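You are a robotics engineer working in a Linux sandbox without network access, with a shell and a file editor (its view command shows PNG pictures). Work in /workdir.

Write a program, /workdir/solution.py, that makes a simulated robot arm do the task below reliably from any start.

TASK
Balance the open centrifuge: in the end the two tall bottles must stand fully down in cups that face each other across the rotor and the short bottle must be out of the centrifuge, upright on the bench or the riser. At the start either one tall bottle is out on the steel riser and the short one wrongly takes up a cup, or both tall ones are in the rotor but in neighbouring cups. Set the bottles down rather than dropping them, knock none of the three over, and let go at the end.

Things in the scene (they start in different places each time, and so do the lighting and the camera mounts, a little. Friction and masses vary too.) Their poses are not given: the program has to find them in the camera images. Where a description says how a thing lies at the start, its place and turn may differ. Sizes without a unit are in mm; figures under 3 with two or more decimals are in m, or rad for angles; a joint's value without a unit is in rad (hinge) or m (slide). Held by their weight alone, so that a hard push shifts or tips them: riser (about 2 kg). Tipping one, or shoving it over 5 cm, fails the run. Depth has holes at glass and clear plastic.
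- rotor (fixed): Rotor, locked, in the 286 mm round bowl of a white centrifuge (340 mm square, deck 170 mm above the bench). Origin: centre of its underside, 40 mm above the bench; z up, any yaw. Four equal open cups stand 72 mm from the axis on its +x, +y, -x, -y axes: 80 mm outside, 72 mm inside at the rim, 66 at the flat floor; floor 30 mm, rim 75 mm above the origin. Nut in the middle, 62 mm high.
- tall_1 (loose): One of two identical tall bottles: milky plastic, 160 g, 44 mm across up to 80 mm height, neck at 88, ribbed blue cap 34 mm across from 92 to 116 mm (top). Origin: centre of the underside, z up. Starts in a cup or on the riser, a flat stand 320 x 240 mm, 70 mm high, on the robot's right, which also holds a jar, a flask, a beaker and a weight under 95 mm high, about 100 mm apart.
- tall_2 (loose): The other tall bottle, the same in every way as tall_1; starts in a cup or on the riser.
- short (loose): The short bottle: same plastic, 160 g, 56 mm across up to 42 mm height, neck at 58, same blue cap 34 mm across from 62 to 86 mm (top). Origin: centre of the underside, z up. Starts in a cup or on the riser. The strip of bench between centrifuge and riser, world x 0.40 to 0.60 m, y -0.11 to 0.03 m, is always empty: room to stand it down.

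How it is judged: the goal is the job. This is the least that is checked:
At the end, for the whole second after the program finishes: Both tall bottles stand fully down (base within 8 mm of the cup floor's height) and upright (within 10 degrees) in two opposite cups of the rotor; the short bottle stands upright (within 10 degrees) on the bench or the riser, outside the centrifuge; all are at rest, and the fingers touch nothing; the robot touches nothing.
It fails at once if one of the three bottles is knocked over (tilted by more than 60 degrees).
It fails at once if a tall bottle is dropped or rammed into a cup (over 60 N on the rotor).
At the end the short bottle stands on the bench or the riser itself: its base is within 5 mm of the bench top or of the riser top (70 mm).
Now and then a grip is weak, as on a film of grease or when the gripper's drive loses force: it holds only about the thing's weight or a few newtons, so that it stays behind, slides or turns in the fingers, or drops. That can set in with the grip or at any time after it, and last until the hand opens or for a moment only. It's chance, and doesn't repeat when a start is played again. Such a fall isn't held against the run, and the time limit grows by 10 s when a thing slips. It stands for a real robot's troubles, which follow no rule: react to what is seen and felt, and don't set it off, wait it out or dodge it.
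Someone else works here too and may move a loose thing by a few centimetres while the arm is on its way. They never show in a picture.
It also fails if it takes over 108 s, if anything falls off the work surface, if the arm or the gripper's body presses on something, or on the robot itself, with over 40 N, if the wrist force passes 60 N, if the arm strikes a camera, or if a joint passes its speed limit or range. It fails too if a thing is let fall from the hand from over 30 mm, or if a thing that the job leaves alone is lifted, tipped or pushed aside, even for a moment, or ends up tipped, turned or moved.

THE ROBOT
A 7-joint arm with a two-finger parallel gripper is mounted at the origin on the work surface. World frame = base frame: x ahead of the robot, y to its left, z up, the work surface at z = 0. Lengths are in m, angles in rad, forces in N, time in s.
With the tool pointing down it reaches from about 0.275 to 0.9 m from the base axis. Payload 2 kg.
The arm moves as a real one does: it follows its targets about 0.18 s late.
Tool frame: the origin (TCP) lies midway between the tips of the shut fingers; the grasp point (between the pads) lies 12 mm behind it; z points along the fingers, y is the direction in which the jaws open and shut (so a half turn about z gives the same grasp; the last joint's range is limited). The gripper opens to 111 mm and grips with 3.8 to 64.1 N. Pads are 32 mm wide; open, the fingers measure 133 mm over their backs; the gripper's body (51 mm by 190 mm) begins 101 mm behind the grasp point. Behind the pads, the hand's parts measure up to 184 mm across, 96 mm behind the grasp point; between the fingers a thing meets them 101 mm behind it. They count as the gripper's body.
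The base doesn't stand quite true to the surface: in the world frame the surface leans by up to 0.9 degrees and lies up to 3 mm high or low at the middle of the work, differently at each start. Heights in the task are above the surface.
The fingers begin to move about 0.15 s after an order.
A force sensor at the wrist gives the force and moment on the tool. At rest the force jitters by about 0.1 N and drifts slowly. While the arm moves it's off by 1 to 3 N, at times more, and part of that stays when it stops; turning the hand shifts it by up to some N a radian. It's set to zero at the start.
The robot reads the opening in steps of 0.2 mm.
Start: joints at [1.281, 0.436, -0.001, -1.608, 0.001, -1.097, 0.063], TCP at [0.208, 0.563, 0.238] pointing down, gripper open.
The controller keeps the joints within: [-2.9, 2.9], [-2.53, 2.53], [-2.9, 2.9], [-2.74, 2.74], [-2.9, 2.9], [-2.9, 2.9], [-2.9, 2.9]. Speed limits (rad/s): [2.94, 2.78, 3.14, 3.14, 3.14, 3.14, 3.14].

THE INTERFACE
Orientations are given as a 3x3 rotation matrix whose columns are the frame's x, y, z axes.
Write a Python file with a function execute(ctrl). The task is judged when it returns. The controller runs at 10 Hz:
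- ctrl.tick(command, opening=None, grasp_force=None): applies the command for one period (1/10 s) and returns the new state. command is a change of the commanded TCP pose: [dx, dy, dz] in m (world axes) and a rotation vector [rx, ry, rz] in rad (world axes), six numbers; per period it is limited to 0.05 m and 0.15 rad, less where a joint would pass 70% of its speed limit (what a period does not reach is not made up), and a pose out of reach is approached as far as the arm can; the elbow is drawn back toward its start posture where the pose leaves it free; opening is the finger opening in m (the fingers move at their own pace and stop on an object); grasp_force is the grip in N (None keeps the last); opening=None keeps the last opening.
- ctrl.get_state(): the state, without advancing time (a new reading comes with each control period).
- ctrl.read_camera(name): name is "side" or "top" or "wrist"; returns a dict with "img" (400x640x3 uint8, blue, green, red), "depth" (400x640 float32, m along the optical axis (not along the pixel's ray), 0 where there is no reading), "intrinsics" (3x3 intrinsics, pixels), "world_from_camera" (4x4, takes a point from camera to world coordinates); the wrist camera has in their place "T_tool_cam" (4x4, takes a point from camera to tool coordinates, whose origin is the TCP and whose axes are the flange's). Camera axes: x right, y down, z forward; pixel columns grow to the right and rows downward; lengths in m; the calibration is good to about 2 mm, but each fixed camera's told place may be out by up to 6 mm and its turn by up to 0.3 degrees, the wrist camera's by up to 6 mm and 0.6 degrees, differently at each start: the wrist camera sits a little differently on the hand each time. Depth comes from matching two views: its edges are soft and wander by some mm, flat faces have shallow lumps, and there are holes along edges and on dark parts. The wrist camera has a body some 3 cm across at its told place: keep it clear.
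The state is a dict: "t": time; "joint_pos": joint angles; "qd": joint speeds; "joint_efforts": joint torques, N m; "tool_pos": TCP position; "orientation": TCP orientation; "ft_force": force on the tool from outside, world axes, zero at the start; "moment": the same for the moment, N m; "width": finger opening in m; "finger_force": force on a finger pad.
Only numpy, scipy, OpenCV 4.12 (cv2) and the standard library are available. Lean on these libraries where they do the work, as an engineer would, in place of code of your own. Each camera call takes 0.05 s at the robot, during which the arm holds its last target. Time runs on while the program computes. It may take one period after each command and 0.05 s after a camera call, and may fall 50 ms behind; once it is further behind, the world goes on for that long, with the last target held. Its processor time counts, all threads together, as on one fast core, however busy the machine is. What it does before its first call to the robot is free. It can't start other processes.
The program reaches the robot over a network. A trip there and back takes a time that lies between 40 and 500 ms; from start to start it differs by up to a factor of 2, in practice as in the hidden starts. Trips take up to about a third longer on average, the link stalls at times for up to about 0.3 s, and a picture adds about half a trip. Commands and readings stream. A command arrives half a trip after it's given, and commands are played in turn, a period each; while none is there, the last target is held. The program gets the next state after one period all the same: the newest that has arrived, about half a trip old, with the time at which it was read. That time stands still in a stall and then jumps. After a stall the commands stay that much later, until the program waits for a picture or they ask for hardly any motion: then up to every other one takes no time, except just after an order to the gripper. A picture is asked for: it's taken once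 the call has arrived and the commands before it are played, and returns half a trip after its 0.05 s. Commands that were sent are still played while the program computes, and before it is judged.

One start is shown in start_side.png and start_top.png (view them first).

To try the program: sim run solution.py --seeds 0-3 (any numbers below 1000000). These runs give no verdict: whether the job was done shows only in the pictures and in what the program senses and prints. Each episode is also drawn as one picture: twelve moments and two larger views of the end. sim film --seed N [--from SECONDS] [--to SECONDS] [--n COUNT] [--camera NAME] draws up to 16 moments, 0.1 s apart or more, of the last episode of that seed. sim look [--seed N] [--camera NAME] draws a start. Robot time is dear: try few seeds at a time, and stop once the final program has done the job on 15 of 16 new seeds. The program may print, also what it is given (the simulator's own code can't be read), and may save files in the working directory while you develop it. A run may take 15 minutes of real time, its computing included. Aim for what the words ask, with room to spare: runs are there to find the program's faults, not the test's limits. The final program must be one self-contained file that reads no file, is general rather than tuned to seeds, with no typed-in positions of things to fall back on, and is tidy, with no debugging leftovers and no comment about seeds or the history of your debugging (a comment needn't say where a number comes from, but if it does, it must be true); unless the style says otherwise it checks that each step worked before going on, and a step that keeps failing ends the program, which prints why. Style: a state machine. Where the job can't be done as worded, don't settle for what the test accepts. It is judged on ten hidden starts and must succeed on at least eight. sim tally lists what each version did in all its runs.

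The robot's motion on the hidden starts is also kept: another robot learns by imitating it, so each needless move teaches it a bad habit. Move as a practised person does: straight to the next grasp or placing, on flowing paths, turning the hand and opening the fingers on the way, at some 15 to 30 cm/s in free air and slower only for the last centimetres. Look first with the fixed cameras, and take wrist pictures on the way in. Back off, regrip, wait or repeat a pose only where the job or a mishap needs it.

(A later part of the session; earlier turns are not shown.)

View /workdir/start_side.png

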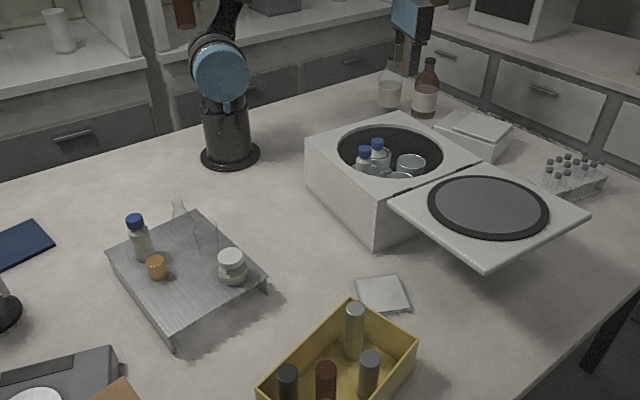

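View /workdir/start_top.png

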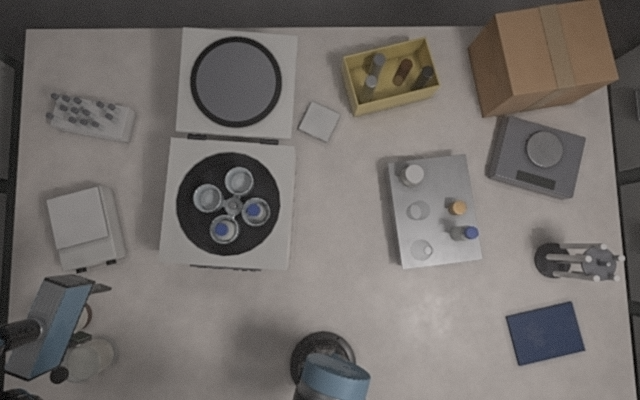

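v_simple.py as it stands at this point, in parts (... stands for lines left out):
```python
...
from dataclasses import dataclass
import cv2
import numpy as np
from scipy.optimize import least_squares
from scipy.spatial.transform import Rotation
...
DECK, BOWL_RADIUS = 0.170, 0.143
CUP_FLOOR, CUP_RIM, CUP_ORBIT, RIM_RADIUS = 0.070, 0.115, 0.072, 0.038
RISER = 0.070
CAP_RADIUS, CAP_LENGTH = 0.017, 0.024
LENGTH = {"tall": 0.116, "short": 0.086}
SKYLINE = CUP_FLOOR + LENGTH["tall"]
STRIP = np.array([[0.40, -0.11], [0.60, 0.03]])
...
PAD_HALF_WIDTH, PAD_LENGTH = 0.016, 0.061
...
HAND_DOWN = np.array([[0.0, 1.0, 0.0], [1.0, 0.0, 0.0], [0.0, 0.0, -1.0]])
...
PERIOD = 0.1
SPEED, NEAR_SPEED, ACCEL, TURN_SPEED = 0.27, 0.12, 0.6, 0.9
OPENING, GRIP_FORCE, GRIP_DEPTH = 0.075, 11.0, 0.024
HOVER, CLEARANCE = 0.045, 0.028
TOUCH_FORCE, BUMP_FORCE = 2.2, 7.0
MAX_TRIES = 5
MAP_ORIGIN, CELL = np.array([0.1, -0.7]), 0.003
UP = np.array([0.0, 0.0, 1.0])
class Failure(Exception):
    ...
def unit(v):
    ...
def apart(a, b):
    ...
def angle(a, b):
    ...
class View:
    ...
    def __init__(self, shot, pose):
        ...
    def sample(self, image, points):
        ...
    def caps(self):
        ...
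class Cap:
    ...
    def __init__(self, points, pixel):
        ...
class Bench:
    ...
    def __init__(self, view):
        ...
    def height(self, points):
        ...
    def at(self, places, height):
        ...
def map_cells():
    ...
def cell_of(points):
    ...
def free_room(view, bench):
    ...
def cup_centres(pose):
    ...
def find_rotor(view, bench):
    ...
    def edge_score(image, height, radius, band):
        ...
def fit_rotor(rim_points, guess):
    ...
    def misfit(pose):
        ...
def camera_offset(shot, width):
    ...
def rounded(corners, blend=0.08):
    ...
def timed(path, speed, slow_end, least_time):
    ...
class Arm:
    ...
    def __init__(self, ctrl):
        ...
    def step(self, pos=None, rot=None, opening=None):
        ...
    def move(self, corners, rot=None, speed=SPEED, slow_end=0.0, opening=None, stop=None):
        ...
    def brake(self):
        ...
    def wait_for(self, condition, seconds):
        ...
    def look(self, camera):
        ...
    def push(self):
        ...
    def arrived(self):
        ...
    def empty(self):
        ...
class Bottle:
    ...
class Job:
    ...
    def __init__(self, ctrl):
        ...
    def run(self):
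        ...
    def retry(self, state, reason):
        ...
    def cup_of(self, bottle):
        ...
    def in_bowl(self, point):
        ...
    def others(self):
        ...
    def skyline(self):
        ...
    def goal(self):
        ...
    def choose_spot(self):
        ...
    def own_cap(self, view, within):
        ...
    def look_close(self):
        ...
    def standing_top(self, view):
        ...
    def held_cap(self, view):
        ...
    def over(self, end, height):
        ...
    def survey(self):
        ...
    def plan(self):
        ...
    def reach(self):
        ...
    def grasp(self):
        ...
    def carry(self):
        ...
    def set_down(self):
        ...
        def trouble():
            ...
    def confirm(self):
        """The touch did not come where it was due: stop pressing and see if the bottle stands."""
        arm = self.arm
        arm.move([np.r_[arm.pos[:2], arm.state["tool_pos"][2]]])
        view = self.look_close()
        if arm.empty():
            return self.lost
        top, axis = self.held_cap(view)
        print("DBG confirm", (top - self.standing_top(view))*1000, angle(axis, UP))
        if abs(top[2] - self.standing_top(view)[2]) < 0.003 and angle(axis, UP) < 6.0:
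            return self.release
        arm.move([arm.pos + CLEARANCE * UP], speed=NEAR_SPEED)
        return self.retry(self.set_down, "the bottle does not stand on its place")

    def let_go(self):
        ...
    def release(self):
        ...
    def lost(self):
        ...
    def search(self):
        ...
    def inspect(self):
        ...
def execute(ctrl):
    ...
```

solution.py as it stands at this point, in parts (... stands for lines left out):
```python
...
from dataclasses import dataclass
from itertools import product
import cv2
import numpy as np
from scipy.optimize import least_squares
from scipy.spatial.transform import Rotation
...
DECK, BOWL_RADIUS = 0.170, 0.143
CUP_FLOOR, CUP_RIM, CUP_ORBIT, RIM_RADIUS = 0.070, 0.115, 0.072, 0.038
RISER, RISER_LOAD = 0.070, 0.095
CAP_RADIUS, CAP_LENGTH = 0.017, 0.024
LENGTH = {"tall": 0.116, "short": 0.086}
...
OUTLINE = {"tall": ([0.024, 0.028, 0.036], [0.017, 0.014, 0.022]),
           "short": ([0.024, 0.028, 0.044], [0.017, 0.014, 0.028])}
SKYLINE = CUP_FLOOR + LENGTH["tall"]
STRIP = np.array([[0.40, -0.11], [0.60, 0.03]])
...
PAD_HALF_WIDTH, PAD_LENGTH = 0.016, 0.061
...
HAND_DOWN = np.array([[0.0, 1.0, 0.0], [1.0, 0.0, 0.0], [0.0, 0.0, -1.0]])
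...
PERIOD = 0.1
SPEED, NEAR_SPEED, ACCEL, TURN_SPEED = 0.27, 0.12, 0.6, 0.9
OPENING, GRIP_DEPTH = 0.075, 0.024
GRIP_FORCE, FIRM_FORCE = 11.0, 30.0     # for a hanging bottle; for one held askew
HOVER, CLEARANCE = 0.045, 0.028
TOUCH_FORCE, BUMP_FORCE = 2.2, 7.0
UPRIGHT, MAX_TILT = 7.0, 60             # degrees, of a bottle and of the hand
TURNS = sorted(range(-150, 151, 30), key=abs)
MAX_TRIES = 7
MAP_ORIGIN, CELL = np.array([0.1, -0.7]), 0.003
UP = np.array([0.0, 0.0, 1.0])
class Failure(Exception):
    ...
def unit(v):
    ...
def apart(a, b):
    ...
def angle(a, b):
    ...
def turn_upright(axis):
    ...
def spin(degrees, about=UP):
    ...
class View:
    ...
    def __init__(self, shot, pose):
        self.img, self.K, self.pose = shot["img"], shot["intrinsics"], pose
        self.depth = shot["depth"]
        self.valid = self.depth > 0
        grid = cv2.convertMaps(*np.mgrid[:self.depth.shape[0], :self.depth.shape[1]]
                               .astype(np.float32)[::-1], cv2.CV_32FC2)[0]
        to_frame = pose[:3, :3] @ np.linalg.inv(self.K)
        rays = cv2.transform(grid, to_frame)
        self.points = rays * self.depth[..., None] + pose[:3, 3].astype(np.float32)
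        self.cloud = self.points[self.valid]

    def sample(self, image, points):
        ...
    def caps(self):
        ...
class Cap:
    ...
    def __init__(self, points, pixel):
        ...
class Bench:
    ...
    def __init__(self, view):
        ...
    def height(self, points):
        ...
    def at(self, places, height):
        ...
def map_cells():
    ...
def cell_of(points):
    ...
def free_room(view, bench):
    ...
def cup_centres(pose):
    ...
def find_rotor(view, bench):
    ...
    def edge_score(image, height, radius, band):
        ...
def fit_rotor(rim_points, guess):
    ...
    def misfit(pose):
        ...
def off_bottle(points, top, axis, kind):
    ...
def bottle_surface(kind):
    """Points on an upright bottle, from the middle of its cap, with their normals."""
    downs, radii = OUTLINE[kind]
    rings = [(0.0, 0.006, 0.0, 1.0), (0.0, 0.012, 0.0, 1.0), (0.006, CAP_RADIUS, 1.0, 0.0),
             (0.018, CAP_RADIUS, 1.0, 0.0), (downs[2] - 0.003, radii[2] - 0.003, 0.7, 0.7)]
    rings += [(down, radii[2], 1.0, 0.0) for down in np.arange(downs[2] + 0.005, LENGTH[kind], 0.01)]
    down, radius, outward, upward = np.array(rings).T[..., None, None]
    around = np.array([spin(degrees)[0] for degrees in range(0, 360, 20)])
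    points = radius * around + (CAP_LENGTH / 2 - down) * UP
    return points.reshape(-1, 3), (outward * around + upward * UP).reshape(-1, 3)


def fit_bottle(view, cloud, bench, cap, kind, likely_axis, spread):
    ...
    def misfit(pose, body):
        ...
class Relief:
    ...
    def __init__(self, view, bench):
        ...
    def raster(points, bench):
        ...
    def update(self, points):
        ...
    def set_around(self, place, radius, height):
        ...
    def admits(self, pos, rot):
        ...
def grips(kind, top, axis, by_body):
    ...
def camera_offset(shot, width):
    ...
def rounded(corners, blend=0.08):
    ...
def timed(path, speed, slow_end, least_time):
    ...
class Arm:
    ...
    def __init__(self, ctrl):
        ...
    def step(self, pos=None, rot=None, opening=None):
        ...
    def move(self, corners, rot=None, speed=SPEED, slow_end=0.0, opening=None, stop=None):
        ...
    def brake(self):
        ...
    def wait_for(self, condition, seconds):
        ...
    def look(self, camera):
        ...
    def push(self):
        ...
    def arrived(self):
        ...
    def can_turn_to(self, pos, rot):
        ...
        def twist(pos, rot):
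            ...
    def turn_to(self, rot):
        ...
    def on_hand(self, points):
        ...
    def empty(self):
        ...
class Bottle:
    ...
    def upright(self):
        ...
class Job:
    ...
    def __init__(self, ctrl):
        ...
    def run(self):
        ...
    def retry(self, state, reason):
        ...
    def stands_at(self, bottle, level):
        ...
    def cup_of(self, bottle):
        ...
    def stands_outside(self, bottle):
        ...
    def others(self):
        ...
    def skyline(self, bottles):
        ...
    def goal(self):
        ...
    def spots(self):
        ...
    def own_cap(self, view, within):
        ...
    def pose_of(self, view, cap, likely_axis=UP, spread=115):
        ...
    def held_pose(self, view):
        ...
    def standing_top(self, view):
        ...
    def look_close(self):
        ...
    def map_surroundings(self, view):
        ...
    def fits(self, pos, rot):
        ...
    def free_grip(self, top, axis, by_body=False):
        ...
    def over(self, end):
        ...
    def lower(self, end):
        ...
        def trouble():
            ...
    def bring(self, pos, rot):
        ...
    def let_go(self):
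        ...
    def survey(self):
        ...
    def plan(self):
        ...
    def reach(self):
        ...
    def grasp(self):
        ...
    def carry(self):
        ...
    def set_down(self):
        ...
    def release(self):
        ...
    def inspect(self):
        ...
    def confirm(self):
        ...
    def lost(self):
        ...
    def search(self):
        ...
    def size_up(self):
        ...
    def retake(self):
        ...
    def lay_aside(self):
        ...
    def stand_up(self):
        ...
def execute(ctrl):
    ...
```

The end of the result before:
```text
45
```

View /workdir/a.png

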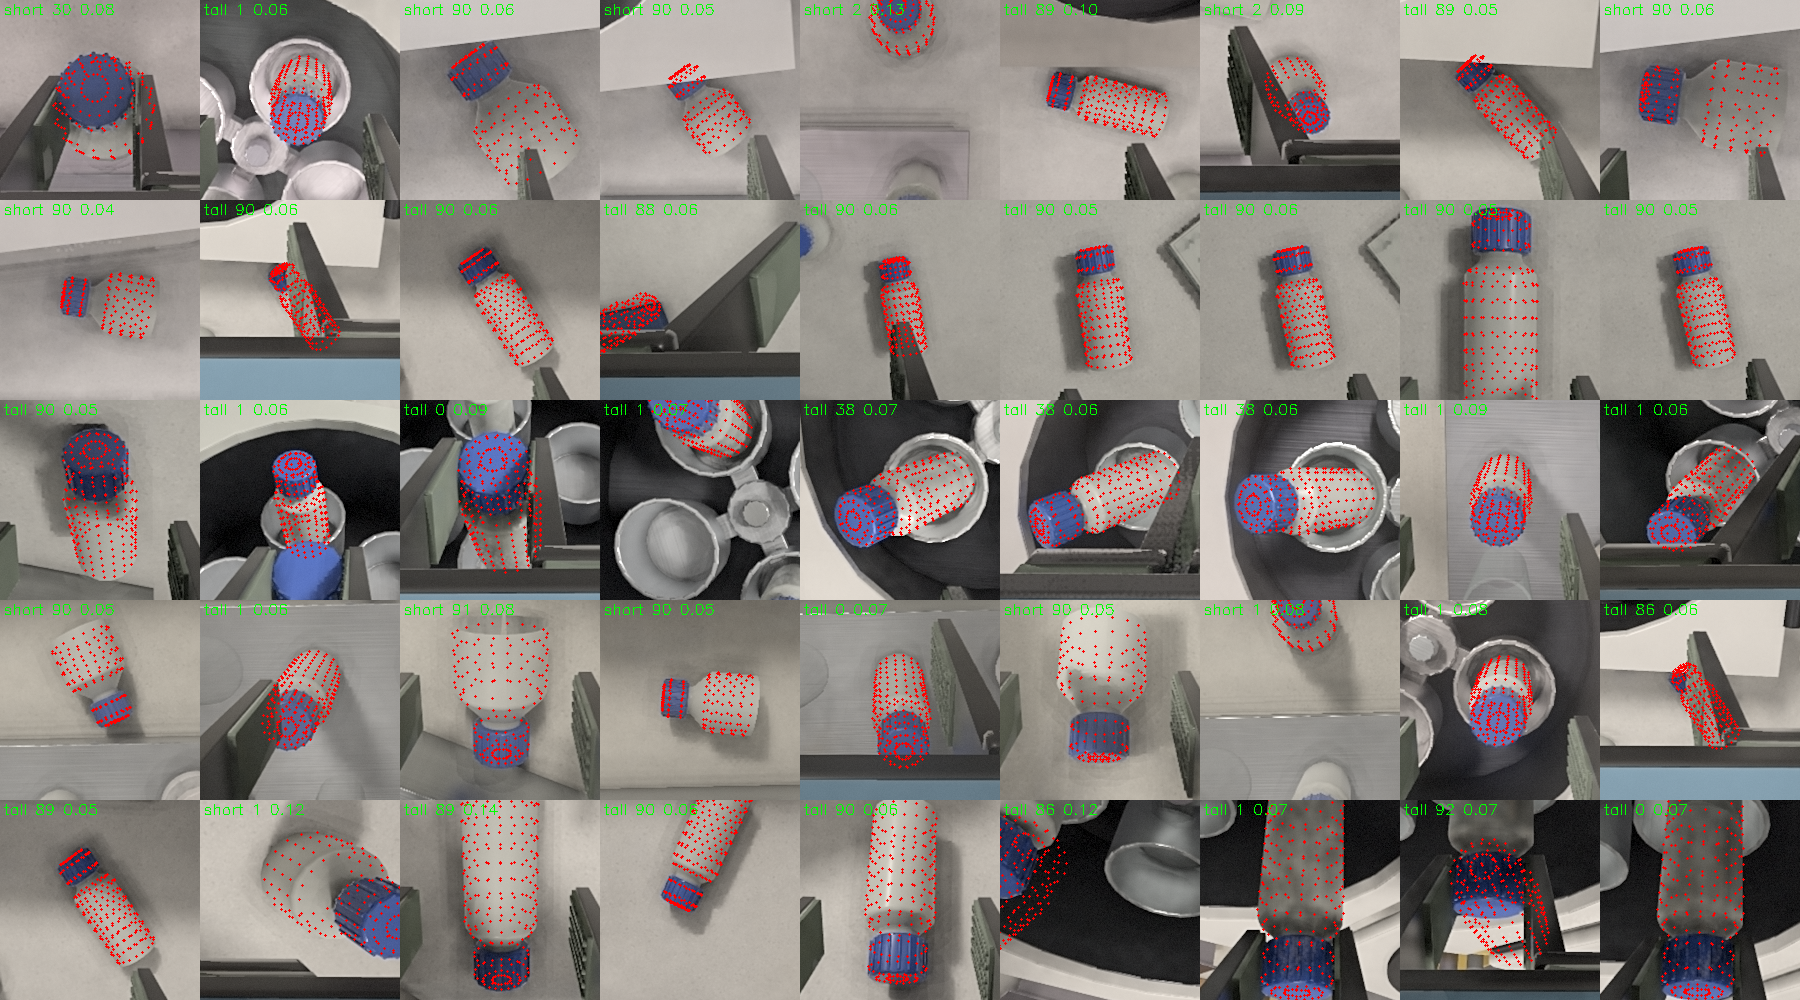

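```bash
cd /workdir; sim run inj.py --seeds 12,13,16,17 2>&1 | grep -v -e printed -e '^    rotor' -e File -e Traceback -e 'raise ' -e 'st=st' -e 'shift \[0. 0. 0'| cut -c1-330
```

```text
seed 12: ran (71.49 s, 0.87 s of it while the program computed)
  peaks (forces smoothed over 0.04 s; joint_speed as a share of its limit): {'wrist_N': 21.48, 'joint_speed': 0.69}
    reach shift [-1.157  0.147  4.142] cam [ 1.348  0.746 -4.125] rotor [0.501 0.353 0.649]
    INJECT 4.6833 [0.445 0.318 0.205]
    5.6 s: the bottle slipped out
    DBG found side [0.396 0.294 0.171] 0.17142801094652863
    DBG size_up [0.391 0.292 0.173] 0.17378766061436388 [-0.595 -0.186  0.782]
    DBG grip [0.424 0.303 0.122] [ 0.  0. -1.] [ 0.299 -0.954  0.   ]
    DBG again True [ 1.027  1.272 -0.289] 0.11684656884821655 3.662064953122959e-15
    DBG lay [0.526 0.001 0.019] [-0.976  0.218  0.   ] -30
    25.5 s: the bottle had to be laid aside
    DBG size_up [0.455 0.032 0.024] 0.02253281732012752 [-0.966  0.258 -0.002]
    DBG grip [0.509 0.018 0.016] [ 0.  0. -1.] [-0.258 -0.966  0.   ]
    DBG again True [ 0.731  2.035 -0.788] 0.564805398521199 2.5123710923849905e-14
    DBG lay [ 0.52  -0.024  0.016] [-0.966  0.258  0.   ] 0
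    DBG touch 43.2 dz -0.7 f 13.1
    44.9 s: the bottle had to be laid aside
    DBG size_up [ 0.466 -0.012  0.024] 0.02190389171384316 [-0.966  0.259 -0.004]
    DBG grip [ 0.483 -0.016  0.018] [ 0.621 -0.167 -0.766] [-0.259 -0.966 -0.   ]
    DBG again True [1.652 3.068 0.058] 0.21101685569083384 1.7749259139840998
    DBG stand [0.451 0.411 0.169] [-0.742  0.211 -0.636] 0
    DBG place 62.9 inhand [ 5.646 -1.534 16.953] tilt 0.5 end [452.365 411.745 168.426]
    DBG touch 65.0 dz -1.1 f 2.5
    70.1 s: the centrifuge is balanced
    survey@0.0 plan@0.2 reach@0.2 grasp@2.7 carry@4.3 lost@5.4 search@5.6 size_up@6.6 plan@8.4 reach@8.4 retake@8.4 grasp@12.1 lay_aside@13.6 size_up@25.5 plan@31.2 reach@31.2 retake@31.2 grasp@36.2 lay_aside@37.6 size_up@44.9 plan@48.6 reach@48.6 retake@48.6 grasp@55.6 stand_up@57.1 set_down@62.2 release@65.0 plan@66.1 inspect@
    /workdir/data/r220110715.pkl
seed 13: ran (47.76 s, 0.61 s of it while the program computed)
  peaks (forces smoothed over 0.04 s; joint_speed as a share of its limit): {'wrist_N': 16.81, 'joint_speed': 0.67}
    reach shift [-2.386  6.808  2.197] cam [-0.441  4.394 -1.742] rotor [0.479 0.373 1.546]
    INJECT 4.825 [0.413 0.378 0.21 ]
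    6.5 s: the bottle slipped out
    DBG found side [0.36  0.37  0.182] 0.17765833435305373
    DBG size_up [0.353 0.373 0.179] 0.17459493266063864 [-0.611 -0.009  0.791]
    DBG grip [0.386 0.374 0.128] [ 0.  0. -1.] [ 0.015 -1.     0.   ]
    DBG again True [ 0.46   0.104 -0.659] 0.3907337294768046 1.403370427632308e-14
    DBG lay [0.372 0.086 0.021] [-0.487 -0.873  0.   ] 60
    DBG touch 23.6 dz -0.1 f 6.4
    25.6 s: the bottle had to be laid aside
    DBG size_up [0.343 0.037 0.026] 0.022423040106925703 [-0.479 -0.878 -0.001]
    DBG grip [0.351 0.052 0.02 ] [ 0.308  0.564 -0.766] [ 0.878 -0.479  0.   ]
    DBG again True [-2.049 -2.041 -1.157] 0.9706214563174076 4.994608616357181e-15
    DBG stand [0.484 0.439 0.173] [ 0.399 -0.655 -0.642] 60
    DBG place 40.1 inhand [-3.119  4.912 16.38 ] tilt 0.5 end [483.848 440.437 172.295]
    DBG touch 42.4 dz 0.2 f 3.1
    46.3 s: the centrifuge is balanced
    survey@0.0 plan@0.4 reach@0.4 grasp@2.7 carry@4.4 set_down@5.6 lost@6.5 search@6.5 size_up@8.0 plan@10.0 reach@10.0 retake@10.0 grasp@14.3 lay_aside@16.0 size_up@25.6 plan@28.4 reach@28.4 retake@28.4 grasp@32.0 stand_up@33.7 set_down@39.2 release@42.4 plan@43.7 inspect@43.7
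    /workdir/data/r220097966.pkl
seed 16: ran (25.62 s, 0.38 s of it while the program computed)
  peaks (forces smoothed over 0.04 s; joint_speed as a share of its limit): {'wrist_N': 12.73, 'joint_speed': 0.3}
    reach shift [1.672 9.534 6.611] cam [-4.251  0.264 -2.428] rotor [0.492 0.318 0.622]
    INJECT 4.6417 [0.454 0.376 0.208]
    5.5 s: the bottle slipped out
    DBG found wrist [0.413 0.383 0.187] 0.18514296006399647
    DBG size_up [0.408 0.382 0.186] 0.1842363015378854 [-0.401  0.06   0.914]
    DBG grip [0.414 0.381 0.167] [ 0.184  0.023 -0.983] [-0.332 -0.939 -0.084]
    DBG again True [0.625 1.64  0.968] 1.2262005608130675 4.230687470959764e-15
    DBG stand [0.548 0.361 0.168] [-0.226  0.084 -0.971] 0
    DBG place 17.5 inhand [ 2.407 -0.265 19.711] tilt 1.3 end [547.786 359.724 166.957]
    DBG touch 19.1 dz 0.8 f 7.4
    24.2 s: the centrifuge is balanced
    survey@0.0 plan@0.2 reach@0.2 grasp@2.7 carry@4.2 lost@5.5 search@5.5 size_up@6.2 plan@7.9 reach@7.9 retake@7.9 grasp@12.4 stand_up@13.9 set_down@16.8 release@19.1 plan@20.3 inspect@20.3
    /workdir/data/r220080545.pkl
seed 17: ran (24.44 s, 0.53 s of it while the program computed)
  peaks (forces smoothed over 0.04 s; joint_speed as a share of its limit): {'wrist_N': 21.31, 'joint_speed': 0.3}
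    reach shift [ 4.583 -0.622  4.721] cam [ 2.576  0.424 -3.479] rotor [0.502 0.23  0.669]
    INJECT 5.25 [0.452 0.246 0.253]
    6.4 s: the bottle slipped out
    DBG found wrist [0.472 0.16  0.179] 0.17535034553548418
    DBG size_up [0.49  0.152 0.177] 0.17325632785265024 [ 0.503 -0.371  0.781]
    DBG grip [0.482 0.158 0.16 ] [-0.275  0.203 -0.94 ] [ 0.593  0.805 -0.   ]
    DBG again True [-0.59  -1.445 -0.026] 0.1255530968956597 5.388534948672162e-15
    DBG stand [0.448 0.182 0.17 ] [ 0.258 -0.19  -0.947] 0
    DBG place 17.2 inhand [-2.162  1.152 18.806] tilt 0.1 end [447.197 182.776 169.834]
    DBG confirm [ 0.649  0.185 -0.624] 0.8105301018773179
    23.0 s: the centrifuge is balanced
    survey@0.0 plan@0.3 reach@0.3 grasp@2.9 carry@4.5 set_down@5.7 lost@6.4 search@6.4 size_up@7.2 plan@8.7 reach@8.7 retake@8.7 grasp@11.7 stand_up@13.3 set_down@16.4 confirm@18.7 release@19.4 plan@20.7 inspect@20.7
    /workdir/data/r220083768.pkl
seed 12 drawn, picture: /workdir/pics/film_52_12.png
seed 13 drawn, picture: /workdir/pics/film_52_13.png
seed 16 drawn, picture: /workdir/pics/film_52_16.png
seed 17 drawn, picture: /workdir/pics/film_52_17.png
4 run
```

```bash
cd /workdir; sed -i '/print(f\?"DBG/d' solution.py; awk 'length>100{print FILENAME": "FNR": "length}' solution.py; python3 -m pyflakes solution.py 2>&1 | head; sed -n 1,60p solution.py; echo ...; sed -n '/^class Job/,$p' solution.py
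```

```text
solution.py: 238: 101
solution.py: 726: 101
solution.py: 845: 101
solution.py: 871: 101
solution.py: 889: 104
solution.py: 938: 103
"""Balance the centrifuge: two tall bottles in opposite cups, the short one out.

A state machine (class Job) moves one bottle at a time, held by its cap from above.
The fixed cameras give the layout; the wrist camera, corrected against the fingers,
refines each grasp and each placing; the wrist force confirms the set-down.

    survey -> plan -> reach -> grasp -> carry -> set_down -> release -> plan ... -> inspect

Only a mishap leads to confirm, lost, search, size_up, retake, lay_aside and stand_up.
Lengths are in metres; "heights" are measured from the bench.
"""
from dataclasses import dataclass
from itertools import product

import cv2
import numpy as np
from scipy.optimize import least_squares
from scipy.spatial.transform import Rotation

cv2.setNumThreads(1)

# The scene, as described in the task.
DECK, BOWL_RADIUS = 0.170, 0.143
CUP_FLOOR, CUP_RIM, CUP_ORBIT, RIM_RADIUS = 0.070, 0.115, 0.072, 0.038
RISER, RISER_LOAD = 0.070, 0.095
CAP_RADIUS, CAP_LENGTH = 0.017, 0.024
LENGTH = {"tall": 0.116, "short": 0.086}
# Outlines: distances from the cap's top, and the radii there.
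OUTLINE = {"tall": ([0.024, 0.028, 0.036], [0.017, 0.014, 0.022]),
           "short": ([0.024, 0.028, 0.044], [0.017, 0.014, 0.028])}
SKYLINE = CUP_FLOOR + LENGTH["tall"]
STRIP = np.array([[0.40, -0.11], [0.60, 0.03]])

# The hand, in the tool frame.
PAD_HALF_WIDTH, PAD_LENGTH = 0.016, 0.061
# Jaws along world x: the gripper's body then lies lengthwise over the free strip.
HAND_DOWN = np.array([[0.0, 1.0, 0.0], [1.0, 0.0, 0.0], [0.0, 0.0, -1.0]])

# The way of working.
PERIOD = 0.1
SPEED, NEAR_SPEED, ACCEL, TURN_SPEED = 0.27, 0.12, 0.6, 0.9
OPENING, GRIP_DEPTH = 0.075, 0.024
GRIP_FORCE, FIRM_FORCE = 11.0, 30.0     # for a hanging bottle; for one held askew
HOVER, CLEARANCE = 0.045, 0.028
TOUCH_FORCE, BUMP_FORCE = 2.2, 7.0
UPRIGHT, MAX_TILT = 7.0, 60             # degrees, of a bottle and of the hand
TURNS = sorted(range(-150, 151, 30), key=abs)
MAX_TRIES = 7
MAP_ORIGIN, CELL = np.array([0.1, -0.7]), 0.003
UP = np.array([0.0, 0.0, 1.0])


class Failure(Exception):
    """A step cannot be done; the message says why."""


def unit(v):
    return v / np.linalg.norm(v)


...
class Job:
    """Each state is a method that returns the next state, or None at the end."""

    def __init__(self, ctrl):
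        self.arm = Arm(ctrl)
        self.home = self.arm.pos
        self.overview = self.bench = self.rotor = self.room = self.relief = None
        self.rim_points = np.empty((0, 2))
        self.bottles, self.first_places = [], []
        self.bottle = None      # the one being moved
        self.grip = None        # TCP position at which to take it
        self.by_body = False    # taken by the body, where the cap can't be got at
        self.held = None        # its top and axis in the tool frame, as taken
        self.goal_cup = None    # where it goes; None for `spot` on the bench
        self.spot = None
        self.tries = {}

    def run(self):
        state = self.survey
        while state is not None:
            state = state()

    def retry(self, state, reason):
        """Go to `state` after a mishap, unless the same mishap keeps coming back."""
        self.tries[reason] = self.tries.get(reason, 0) + 1
        if self.tries[reason] >= MAX_TRIES:
            raise Failure(f"{reason} ({MAX_TRIES} times)")
        print(f"{self.arm.state['t']:.1f} s: {reason}")
        return state

    # What is known of the scene

    def stands_at(self, bottle, level):
        base = self.bench.height(bottle.top) - LENGTH[bottle.kind]
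        return bottle.upright and abs(base - level) < 0.007

    def cup_of(self, bottle):
        """Index of the cup that the bottle stands in, or None."""
        distance = apart(cup_centres(self.rotor), bottle.top)
        inside = distance.min() < 0.035 and self.stands_at(bottle, CUP_FLOOR)
        return int(distance.argmin()) if inside else None

    def stands_outside(self, bottle):
        return (apart(bottle.top, self.rotor) > BOWL_RADIUS
                and (self.stands_at(bottle, 0.0) or self.stands_at(bottle, RISER)))

    def others(self):
        return [b for b in self.bottles if b is not self.bottle]

    def skyline(self, bottles):
        """Height of the highest thing to pass over, these bottles included."""
        return max(SKYLINE, *(self.bench.height(b.top) for b in bottles))

    def goal(self):
        """Where the underside of the bottle in hand is to stand."""
        if self.goal_cup is None:
            return self.bench.at(self.spot, 0.0)
        return self.bench.at(cup_centres(self.rotor)[self.goal_cup], CUP_FLOOR)

    def spots(self):
        """Free places on the bench, best first: roomy, near the strip, on the way onward."""
        cells, room = map_cells()[::3, ::3], self.room[::3, ::3]
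        outside = apart(cells, np.clip(cells, STRIP[0] + 0.02, STRIP[1] - 0.02))
        onward = max(self.others(), key=lambda b: apart(b.top, self.rotor))
        cost = (apart(cells, self.bottle.top) + apart(cells, onward.top) + 0.5 * outside
                + 8 * np.maximum(0.085 - room, 0))
        usable = (room > 0.04) & (outside < 0.25) & (np.linalg.norm(cells, axis=-1) > 0.32)
        if not usable.any():
            raise Failure("there is no room on the bench for the short bottle")
        return cells[usable][cost[usable].argsort()]

    def own_cap(self, view, within):
        """The cap nearest to where the current bottle was, leaving out the other two."""
        caps = [c for c in view.caps()
                if apart(c.top, self.bottle.top) < within
                and 0.025 < self.bench.height(c.top) < DECK + 0.15
                and all(np.linalg.norm(c.top - b.top) > 0.035 for b in self.others())]
        return min(caps, key=lambda c: apart(c.top, self.bottle.top), default=None)

    def pose_of(self, view, cap, likely_axis=UP, spread=115):
        """Top and axis of the current bottle, fitted to a wrist view."""
        cloud = view.cloud[~self.arm.on_hand(view.cloud)]
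        return fit_bottle(view, cloud, self.bench, cap, self.bottle.kind, likely_axis, spread)

    def held_pose(self, view):
        """Top and axis of the bottle between the fingers; as it was taken if it isn't seen."""
        rot = self.arm.state["orientation"]
        top, axis = self.arm.state["tool_pos"] + rot @ self.held[0], rot @ self.held[1]
        cap = min(view.caps(), key=lambda c: np.linalg.norm(c.top - top), default=None)
        if cap is None or np.linalg.norm(cap.top - top) > 0.04:
            return top, axis
        if angle(axis, -rot[:, 2]) < UPRIGHT and cap.visible > 0.65 and angle(cap.axis, axis) < 35:
            return cap.top, cap.axis
        return self.pose_of(view, cap, axis, spread=60)

    def standing_top(self, view):
        """Where the cap's top will be when the bottle stands, by the floor that the view shows."""
        goal, p = self.goal(), view.cloud
        radius = 0.06 if self.goal_cup is None else 0.028
        floor = p[(apart(p, goal) < radius) & (abs(p[:, 2] - goal[2]) < 0.015), 2]
        if len(floor) > 200:
            goal[2] = np.median(floor)
        return goal + LENGTH[self.bottle.kind] * UP

    def look_close(self):
        """A wrist view; what it shows of the centrifuge refines the bench and rotor."""
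        view = self.arm.look("wrist")
        p = view.cloud[::3]
        radius, height = apart(p, self.rotor), self.bench.height(p)
        deck = (abs(radius - 0.158) < 0.010) & (abs(height - DECK) < 0.018)
        if deck.sum() > 500:
            error = np.median(height[deck]) - DECK
            self.bench.level += error
            rim = (abs(height - error - CUP_RIM + 0.002) < 0.004) & (abs(radius - 0.078) < 0.048)
            for bottle in self.bottles:
                bottle.top = bottle.top + error * UP
                rim &= apart(p, bottle.top) > 0.030
            if rim.sum() > 150:
                self.rim_points = np.r_[self.rim_points[-1500:], p[rim, :2][::2]]
                self.rotor = fit_rotor(self.rim_points, self.rotor)
        return view

    def map_surroundings(self, view):
        """Renew the relief from the overview and a wrist view, without the current bottle."""
        self.relief = Relief(self.overview, self.bench)
        self.relief.glass[apart(map_cells(), self.rotor) < BOWL_RADIUS + 0.03] = False
        for place in self.first_places:
            in_cup = apart(place, self.rotor) < BOWL_RADIUS
            self.relief.set_around(place, 0.04, CUP_RIM if in_cup else RISER)
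        for other in self.others():
            self.relief.set_around(other.top, 0.03, self.bench.height(other.top))
        own = off_bottle(view.points, self.bottle.top, self.bottle.axis, self.bottle.kind) < 0.004
        skip = (own | self.arm.on_hand(view.points)) & view.valid
        skip = cv2.dilate(skip.astype(np.uint8), np.ones((11, 11))) > 0
        self.relief.update(view.points[view.valid & ~skip])

    def fits(self, pos, rot):
        return self.arm.can_turn_to(pos, rot) and self.relief.admits(pos, rot)

    def free_grip(self, top, axis, by_body=False):
        """The plainest grip for which the hand has room, or None."""
        return next((g for g in grips(self.bottle.kind, top, axis, by_body) if self.fits(*g)), None)

    # Moves that several states share

    def over(self, end):
        """Corners of a path on which the empty hand rises, crosses over and comes down to `end`."""
        here, height = self.arm.pos, self.skyline(self.bottles) + HOVER - 0.005
        if apart(here, end) < 0.04 and here[2] > end[2] - 0.01:
            return [end]
        first, second = self.bench.at(here, height), self.bench.at(end, height)
        return [c for c, z in ((first, here[2]), (second, end[2])) if c[2] > z + 0.005] + [end]

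    def lower(self, end):
        """Lower the bottle in hand to TCP position `end`. True if it is felt to touch there."""
        arm, hanging = self.arm, self.arm.push

        def trouble():
            return arm.empty() or arm.push - hanging > BUMP_FORCE

        in_line = np.r_[end[:2], max(arm.pos[2] - 0.012, end[2])]
        arm.move([in_line, end], speed=NEAR_SPEED, slow_end=0.012, stop=trouble)
        # The target stays close under the measured place, which bounds the force on a late link.
        for _ in range(35):
            z = arm.state["tool_pos"][2]
            if z < end[2] + 0.003 and arm.push - hanging > TOUCH_FORCE:
                return not arm.empty()
            if trouble() or z < end[2] - 0.006:
                break
            arm.step(np.r_[arm.pos[:2], min(arm.pos[2], max(arm.pos[2] - 0.0005, z - 0.002))])
        arm.step(np.r_[arm.pos[:2], arm.state["tool_pos"][2]])
        return False

    def bring(self, pos, rot):
        """Lift a bottle held askew clear of everything, turn it on the way, come down to `pos`."""
        arm = self.arm
        height = self.skyline(self.others()) + LENGTH[self.bottle.kind] + 0.015
        return (arm.move([self.bench.at(arm.pos, height)], stop=arm.empty)
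                and arm.move([self.bench.at(pos, height)], rot, stop=arm.empty)
                and arm.move([pos], stop=arm.empty))

    def let_go(self):
        self.arm.force = GRIP_FORCE
        self.arm.step(opening=OPENING)
        if not self.arm.wait_for(lambda: self.arm.state["width"] > 0.045, 2.5):
            raise Failure("the fingers do not open")

    # The states of the plain job

    def survey(self):
        """Find the bench, the rotor and the three bottles with the fixed cameras."""
        top = self.overview = self.arm.look("top")
        self.bench = Bench(top)
        self.rotor = find_rotor(top, self.bench)
        if self.rotor is None:
            return self.retry(self.survey, "the centrifuge is not in sight")
        self.room = free_room(top, self.bench)
        self.bottles = []
        for camera in ("top", "side"):
            view = top if camera == "top" else self.arm.look(camera)
            bench = self.bench if view is top else Bench(view)
            for cap in view.caps():
                for kind, length in LENGTH.items():
                    if (abs(bench.height(cap.top) - RISER - length) < 0.015
                            and np.hypot(*cap.top[:2]) < 0.95
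                            and all(apart(cap.top, b.top) > 0.05 for b in self.bottles)):
                        self.bottles.append(Bottle(kind, self.bench.at(cap.top, RISER + length), UP))
            if sorted(b.kind for b in self.bottles) == ["short", "tall", "tall"]:
                self.first_places = [b.top for b in self.bottles]
                return self.plan
        return self.retry(self.survey, "two tall bottles and a short one are not in sight")

    def plan(self):
        """Choose the next bottle and its place: the short one out first, then a tall one."""
        short = next(b for b in self.bottles if b.kind == "short")
        if not self.stands_outside(short):
            self.bottle, self.goal_cup = short, None
            self.spot = self.spots()[0]
            return self.reach
        stay, move = sorted((b for b in self.bottles if b is not short),
                            key=lambda b: (self.cup_of(b) is None, -apart(b.top, self.arm.pos)))
        if self.cup_of(stay) is None:
            raise Failure("neither tall bottle stands in a cup")
        self.bottle, self.goal_cup = move, (self.cup_of(stay) + 2) % 4
        return self.inspect if self.cup_of(move) == self.goal_cup else self.reach

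    def reach(self):
        """Fly to just above the bottle and see exactly where its cap is."""
        bottle = self.bottle
        if not (self.stands_at(bottle, RISER) or self.stands_at(bottle, DECK)):
            return self.retake
        self.arm.move(self.over(bottle.top + HOVER * UP), HAND_DOWN, opening=OPENING)
        cap = self.own_cap(self.look_close(), 0.09)
        if cap is None:
            return self.retry(self.search, "the bottle is not where it was")
        shift, bottle.top = cap.top - bottle.top, cap.top
        moved = np.hypot(*shift[:2])
        if abs(shift[2]) < 0.012 and (moved > 0.045 or (moved > 0.008 and cap.visible < 0.7)):
            return self.retry(self.reach, "the bottle has moved")
        if abs(shift[2]) > 0.012 or angle(cap.axis, UP) > UPRIGHT:
            return self.retry(self.size_up, "the bottle does not stand as it did")
        self.grip, self.by_body = cap.top - GRIP_DEPTH * UP, False
        return self.grasp

    def grasp(self):
        """Come down around the cap and close on it."""
        arm, bottle = self.arm, self.bottle
        hover, rest = self.grip + (HOVER + GRIP_DEPTH) * UP, arm.push
        if not arm.move([self.grip + 0.044 * UP, self.grip], speed=NEAR_SPEED, slow_end=0.008,
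                        stop=lambda: arm.push - rest > BUMP_FORCE):
            arm.move([hover])
            return self.retry(self.reach, "the fingers met something on the way down")
        arm.force = GRIP_FORCE if bottle.upright else FIRM_FORCE
        width = 2 * (OUTLINE[bottle.kind][1][-1] if self.by_body else CAP_RADIUS)
        arm.step()
        arm.step(opening=0.0)
        arm.wait_for(lambda: arm.empty() or (arm.state["finger_force"] > 0.3
                                             and arm.state["width"] < width + 0.008), 2.0)
        bottle.checked = False
        if abs(arm.state["width"] - width) > 0.008:
            self.let_go()
            arm.move([hover])
            return self.retry(self.reach, "the fingers did not close on the bottle")
        self.held = (bottle.top - arm.pos) @ arm.rot, bottle.axis @ arm.rot
        if bottle.upright and arm.turn_to(HAND_DOWN) < 5:
            return self.carry
        return self.lay_aside if self.by_body else self.stand_up

    def carry(self):
        """Lift the bottle and bring it above its place, minding that it stays in the hand."""
        arm, goal = self.arm, self.goal()
        above = LENGTH[self.bottle.kind] - GRIP_DEPTH + CLEARANCE
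        end = self.bench.at(goal, above + (0.0 if self.goal_cup is None else CUP_RIM))
        next_cup = (self.goal_cup is not None and self.cup_of(self.bottle) is not None
                    and apart(goal, self.bottle.top) < 1.75 * CUP_ORBIT)
        height = above + (CUP_RIM + 0.015 if next_cup else self.skyline(self.others()))
        path = [self.bench.at(arm.pos, height), self.bench.at(end, height), end]
        return self.set_down if arm.move(path, stop=arm.empty) else self.lost

    def set_down(self):
        """See how the bottle hangs over its place, then lower it until it is felt to stand."""
        arm, bottle = self.arm, self.bottle
        view = self.look_close()
        if arm.empty():
            return self.lost
        top, axis = self.held_pose(view)
        askew = angle(axis, UP) > 4.0
        turn = turn_upright(axis) if askew else np.eye(3)
        bottle.top, bottle.axis = self.standing_top(view), UP
        end = bottle.top - turn @ (top - arm.state["tool_pos"])
        if askew:
            if angle(-turn @ arm.rot[:, 2], UP) > MAX_TILT:
                raise Failure(f"the {bottle.kind} bottle hangs too far askew to be stood up")
            arm.move([np.r_[end[:2], arm.pos[2]]], turn @ arm.rot, NEAR_SPEED, stop=arm.empty)
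            arm.wait_for(arm.arrived, 1.5)
        arm.force = GRIP_FORCE
        if self.lower(end):
            return self.release
        return self.lost if arm.empty() else self.confirm

    def release(self):
        """Open the fingers; the next move starts straight up, clear of the cap."""
        self.let_go()
        if self.arm.turn_to(HAND_DOWN) > 5:
            self.arm.move([self.bench.at(self.arm.pos, self.skyline(self.bottles) + HOVER)])
        return self.plan

    def inspect(self):
        """Rise clear and see that each bottle that was handled stands as it should."""
        arm = self.arm
        clear = self.bench.at(arm.pos, SKYLINE + HOVER)
        arm.move([clear if clear[2] > arm.pos[2] else arm.pos], HAND_DOWN)
        for camera in ("wrist", "side", "top"):
            unseen = [b for b in self.bottles if not b.checked]
            for cap in arm.look(camera).caps() if unseen else []:
                for bottle in unseen:
                    aside, rise = apart(cap.top, bottle.top), abs(cap.top[2] - bottle.top[2])
                    if camera == "wrist":
                        bottle.checked |= (aside < 0.02 and rise < 0.005
                                           and angle(cap.axis, UP) < UPRIGHT)
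                    elif bottle.kind == "short":
                        bottle.checked |= aside < 0.06 and rise < 0.018
        for bottle in self.bottles:
            if not bottle.checked:
                self.bottle = bottle
                return self.retry(self.search, f"the {bottle.kind} bottle is not as it was set down")
        print(f"{arm.state['t']:.1f} s: the centrifuge is balanced")
        return None

    # The states after a mishap

    def confirm(self):
        """The touch did not come where it was due: see if the bottle stands."""
        arm = self.arm
        view = self.look_close()
        if arm.empty():
            return self.lost
        top, axis = self.held_pose(view)
        if abs(top[2] - self.standing_top(view)[2]) < 0.003 and angle(axis, UP) < UPRIGHT:
            return self.release
        arm.move([arm.pos + CLEARANCE * UP], speed=NEAR_SPEED)
        return self.retry(self.set_down, "the bottle does not stand on its place")

    def lost(self):
        """The fingers have shut on nothing: the bottle stayed behind or fell."""
        left_behind = (apart(self.arm.state["tool_pos"], self.grip) < 0.03
                       and apart(self.bottle.top, self.grip) < 0.03)
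        self.arm.brake()
        return self.retry(self.reach if left_behind else self.search, "the bottle slipped out")

    def search(self):
        """Look for the current bottle with every camera; if need be, with the arm out of the way."""
        self.arm.step(opening=OPENING)
        for cameras in (("wrist", "side", "top"), ("top", "side")):
            for camera in cameras:
                cap = self.own_cap(self.arm.look(camera), 1.0)
                if cap is not None:
                    self.bottle.top = cap.top
                    return self.size_up
            aside = self.home + 0.1 * UP
            self.arm.move([np.r_[self.arm.pos[:2], aside[2]], aside], HAND_DOWN)
            self.arm.wait_for(self.arm.arrived, 1.5)
        raise Failure(f"the {self.bottle.kind} bottle cannot be found")

    def size_up(self):
        """From high above the bottle, measure how it stands or lies and what is around it."""
        arm, bottle = self.arm, self.bottle
        if not 0.28 < np.hypot(*bottle.top[:2]) < 0.88:
            raise Failure(f"the {bottle.kind} bottle is out of reach")
        vantage = self.bench.at(bottle.top - 0.06 * HAND_DOWN[:, 0], self.skyline(self.bottles) + HOVER)
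        arm.move(self.over(vantage), HAND_DOWN, opening=OPENING)
        view = self.look_close()
        cap = self.own_cap(view, 0.15)
        if cap is None:
            return self.retry(self.search, "the bottle is not where it was")
        if apart(cap.top, bottle.top) > 0.05:
            bottle.top = cap.top
            return self.retry(self.size_up, "the bottle has moved")
        bottle.top, bottle.axis = self.pose_of(view, cap)
        bottle.checked = True
        self.map_surroundings(view)
        return self.plan

    def retake(self):
        """Turn the hand to suit a bottle that has fallen, and check that it lies still."""
        arm, bottle = self.arm, self.bottle
        if self.relief is None or not bottle.checked:
            return self.size_up
        grip = self.free_grip(bottle.top, bottle.axis)
        self.by_body = grip is None
        if self.by_body:
            grip = self.free_grip(bottle.top, bottle.axis, by_body=True)
        if grip is None:
            raise Failure(f"the {bottle.kind} bottle lies where the hand cannot get at it")
        pos, rot = grip
        arm.move([self.bench.at(pos, self.skyline(self.bottles) + HOVER)], rot)
        arm.move([pos + 0.05 * UP])
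        view = arm.look("wrist")
        cap = self.own_cap(view, 0.05)
        top, axis = bottle.top, bottle.axis
        if cap is not None:
            top, axis = self.pose_of(view, cap, axis, spread=40)
        if (np.linalg.norm(top - bottle.top) < 0.012 and angle(axis, bottle.axis) < 10
                and arm.turn_to(rot) < 5):
            self.grip, bottle.top = pos + top - bottle.top, top
            return self.grasp
        arm.move([self.bench.at(pos, self.skyline(self.bottles) + HOVER)])
        return self.retry(self.size_up, "the bottle has moved")

    def lay_aside(self):
        """Lay a bottle held by its body on the open bench, turned so that its cap can be taken."""
        arm, bottle = self.arm, self.bottle
        flat = unit(bottle.axis * [1, 1, 0])
        level = Rotation.align_vectors([flat], [bottle.axis])[0].as_matrix() @ arm.rot
        spots = [s for s in self.spots() if self.room[cell_of(s)] > 0.085
                 and all(apart(s, b.top) > 0.12 for b in self.others())]
        for spot, yaw in product(spots[::7], TURNS):
            rot, axis = spin(yaw) @ level, spin(yaw) @ flat
            top = self.bench.at(spot + LENGTH[bottle.kind] / 2 * axis[:2], OUTLINE[bottle.kind][1][-1])
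            pos = top - rot @ self.held[0]
            if self.fits(pos + 0.004 * UP, rot) and self.free_grip(top, axis) is not None:
                break
        else:
            self.let_go()
            raise Failure(f"there is no room to lay the {bottle.kind} bottle aside")
        if not self.bring(pos + CLEARANCE * UP, rot):
            return self.lost
        arm.wait_for(arm.arrived, 1.5)
        self.lower(pos)
        self.let_go()
        bottle.top = top
        arm.move([self.bench.at(pos, self.skyline(self.bottles) + HOVER)])
        return self.retry(self.size_up, "the bottle had to be laid aside")

    def stand_up(self):
        """Bring a bottle held askew upright over a place where the leaning hand has room."""
        bottle = self.bottle
        upright = turn_upright(bottle.axis) @ self.arm.rot
        spots = self.spots()[::3] if self.goal_cup is None else [None]
        for spot, yaw in product(spots, TURNS):
            self.spot, rot = spot, spin(yaw) @ upright
            pos = self.goal() + LENGTH[bottle.kind] * UP - rot @ self.held[0]
            if self.fits(pos, rot):
                lip = 0.0 if self.goal_cup is None else CUP_RIM - CUP_FLOOR
                return self.set_down if self.bring(pos + (lip + CLEARANCE) * UP, rot) else self.lost
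        self.let_go()
        raise Failure(f"there is no room to stand the {bottle.kind} bottle up")


def execute(ctrl):
    try:
        Job(ctrl).run()
    except Failure as failure:
        print(f"Stopped: {failure}")
```

```bash
cd /workdir; python3 - <<'E'
s=open('solution.py').read()
def rep(a,b):
    global s
    assert s.count(a)==1,a
    s=s.replace(a,b)
rep("# The scene, as described in the task.","# Sizes in the scene.")
rep("SKYLINE =","BODY_RADIUS = {kind: radii[-1] for kind, (_, radii) in OUTLINE.items()}\nSKYLINE =")
rep("STRIP = np.array([[0.40, -0.11], [0.60, 0.03]])","STRIP = np.array([[0.40, -0.11], [0.60, 0.03]])     # preferred, where it is seen to be free")
s=s.replace("OUTLINE[bottle.kind][1][-1]","BODY_RADIUS[bottle.kind]")
rep("""        grid = cv2.convertMaps(*np.mgrid[:self.depth.shape[0], :self.depth.shape[1]]
                               .astype(np.float32)[::-1], cv2.CV_32FC2)[0]
        to_frame = pose[:3, :3] @ np.linalg.inv(self.K)
        rays = cv2.transform(grid, to_frame)
""","""        pixels = np.dstack(np.indices(self.depth.shape, np.float32)[::-1])
        rays = cv2.transform(pixels, pose[:3, :3] @ np.linalg.inv(self.K))
""")
rep("""        arm.step(np.r_[arm.pos[:2], arm.state["tool_pos"][2]])
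""","""        arm.move([np.r_[arm.pos[:2], arm.state["tool_pos"][2]]])
""")
rep("""    rings += [(down, radii[2], 1.0, 0.0) for down in np.arange(downs[2] + 0.005, LENGTH[kind], 0.01)]""","""    rings += [(d, radii[2], 1.0, 0.0) for d in np.arange(downs[2] + 0.005, LENGTH[kind], 0.01)]""")
rep("""                        self.bottles.append(Bottle(kind, self.bench.at(cap.top, RISER + length), UP))
""","""                        place = self.bench.at(cap.top, RISER + length)
                        self.bottles.append(Bottle(kind, place, UP))
""")
rep("""return self.retry(self.search, f"the {bottle.kind} bottle is not as it was set down")""","""return self.retry(self.search, f"the {bottle.kind} bottle is not as it was left")""")
rep("with every camera; if need be, with the arm out of the way.","with every camera; if need be, with the arm aside.")
rep('''    def goal(self):''','''    def high_over(self, place):
        """The point over `place` at which the fingertips clear everything."""
        return self.bench.at(place, self.skyline(self.bottles) + HOVER)

    def goal(self):''')
rep("self.bench.at(bottle.top - 0.06 * HAND_DOWN[:, 0], self.skyline(self.bottles) + HOVER)","self.high_over(bottle.top - 0.06 * HAND_DOWN[:, 0])")
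s=s.replace("self.bench.at(pos, self.skyline(self.bottles) + HOVER)","self.high_over(pos)")
rep("self.bench.at(self.arm.pos, self.skyline(self.bottles) + HOVER)","self.high_over(self.arm.pos)")
rep("""        self.tries = {}
""","""        self.tries, self.plans = {}, 0
""")
rep("""        short = next(b for b""","""        self.plans += 1
        if self.plans > 2 * MAX_TRIES:
            raise Failure("the bottles keep ending up out of place")
        short = next(b for b""")
open('solution.py','w').write(s)
E
awk 'length>100{print FNR": "length}' solution.py; grep -n -i -e dbg -e seed solution.py; sim run solution.py --seeds 100-107 | grep -v printed
```

```text
seed 100: ran (26.06 s, 0.12 s of it while the program computed)
  peaks (forces smoothed over 0.04 s; joint_speed as a share of its limit): {'wrist_N': 24.18, 'joint_speed': 0.25}
    20.2 s: the bottle does not stand on its place
    24.7 s: the centrifuge is balanced
seed 101: ran (22.67 s, 0.08 s of it while the program computed)
  peaks (forces smoothed over 0.04 s; joint_speed as a share of its limit): {'wrist_N': 13.81, 'joint_speed': 0.24}
    21.3 s: the centrifuge is balanced
seed 102: ran (13.25 s, 0.12 s of it while the program computed)
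  peaks (forces smoothed over 0.04 s; joint_speed as a share of its limit): {'wrist_N': 11.05, 'joint_speed': 0.23}
    11.8 s: the centrifuge is balanced
seed 103: ran (15.74 s, 0.15 s of it while the program computed)
  peaks (forces smoothed over 0.04 s; joint_speed as a share of its limit): {'wrist_N': 9.07, 'joint_speed': 0.25}
    5.5 s: the bottle slipped out
    14.3 s: the centrifuge is balanced
seed 104: ran (27.87 s, 0.11 s of it while the program computed)
  peaks (forces smoothed over 0.04 s; joint_speed as a share of its limit): {'wrist_N': 20.52, 'joint_speed': 0.24}
    5.4 s: the bottle slipped out
    26.5 s: the centrifuge is balanced
seed 105: ran (24.07 s, 0.07 s of it while the program computed)
  peaks (forces smoothed over 0.04 s; joint_speed as a share of its limit): {'wrist_N': 15.42, 'joint_speed': 0.21}
    22.7 s: the centrifuge is balanced
seed 106: ran (25.27 s, 0.12 s of it while the program computed)
  peaks (forces smoothed over 0.04 s; joint_speed as a share of its limit): {'wrist_N': 16.77, 'joint_speed': 0.23}
    23.9 s: the centrifuge is balanced
seed 107: ran (11.19 s, 0.05 s of it while the program computed)
  peaks (forces smoothed over 0.04 s; joint_speed as a share of its limit): {'wrist_N': 11.37, 'joint_speed': 0.23}
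    9.8 s: the centrifuge is balanced
seed 100 drawn, picture: /workdir/pics/film_60_100.png
seed 101 drawn, picture: /workdir/pics/film_60_101.png
seed 102 drawn, picture: /workdir/pics/film_60_102.png
seed 103 drawn, picture: /workdir/pics/film_60_103.png
seed 104 drawn, picture: /workdir/pics/film_60_104.png
seed 105 drawn, picture: /workdir/pics/film_60_105.png
seed 106 drawn, picture: /workdir/pics/film_60_106.png
seed 107 drawn, picture: /workdir/pics/film_60_107.png
8 run
```

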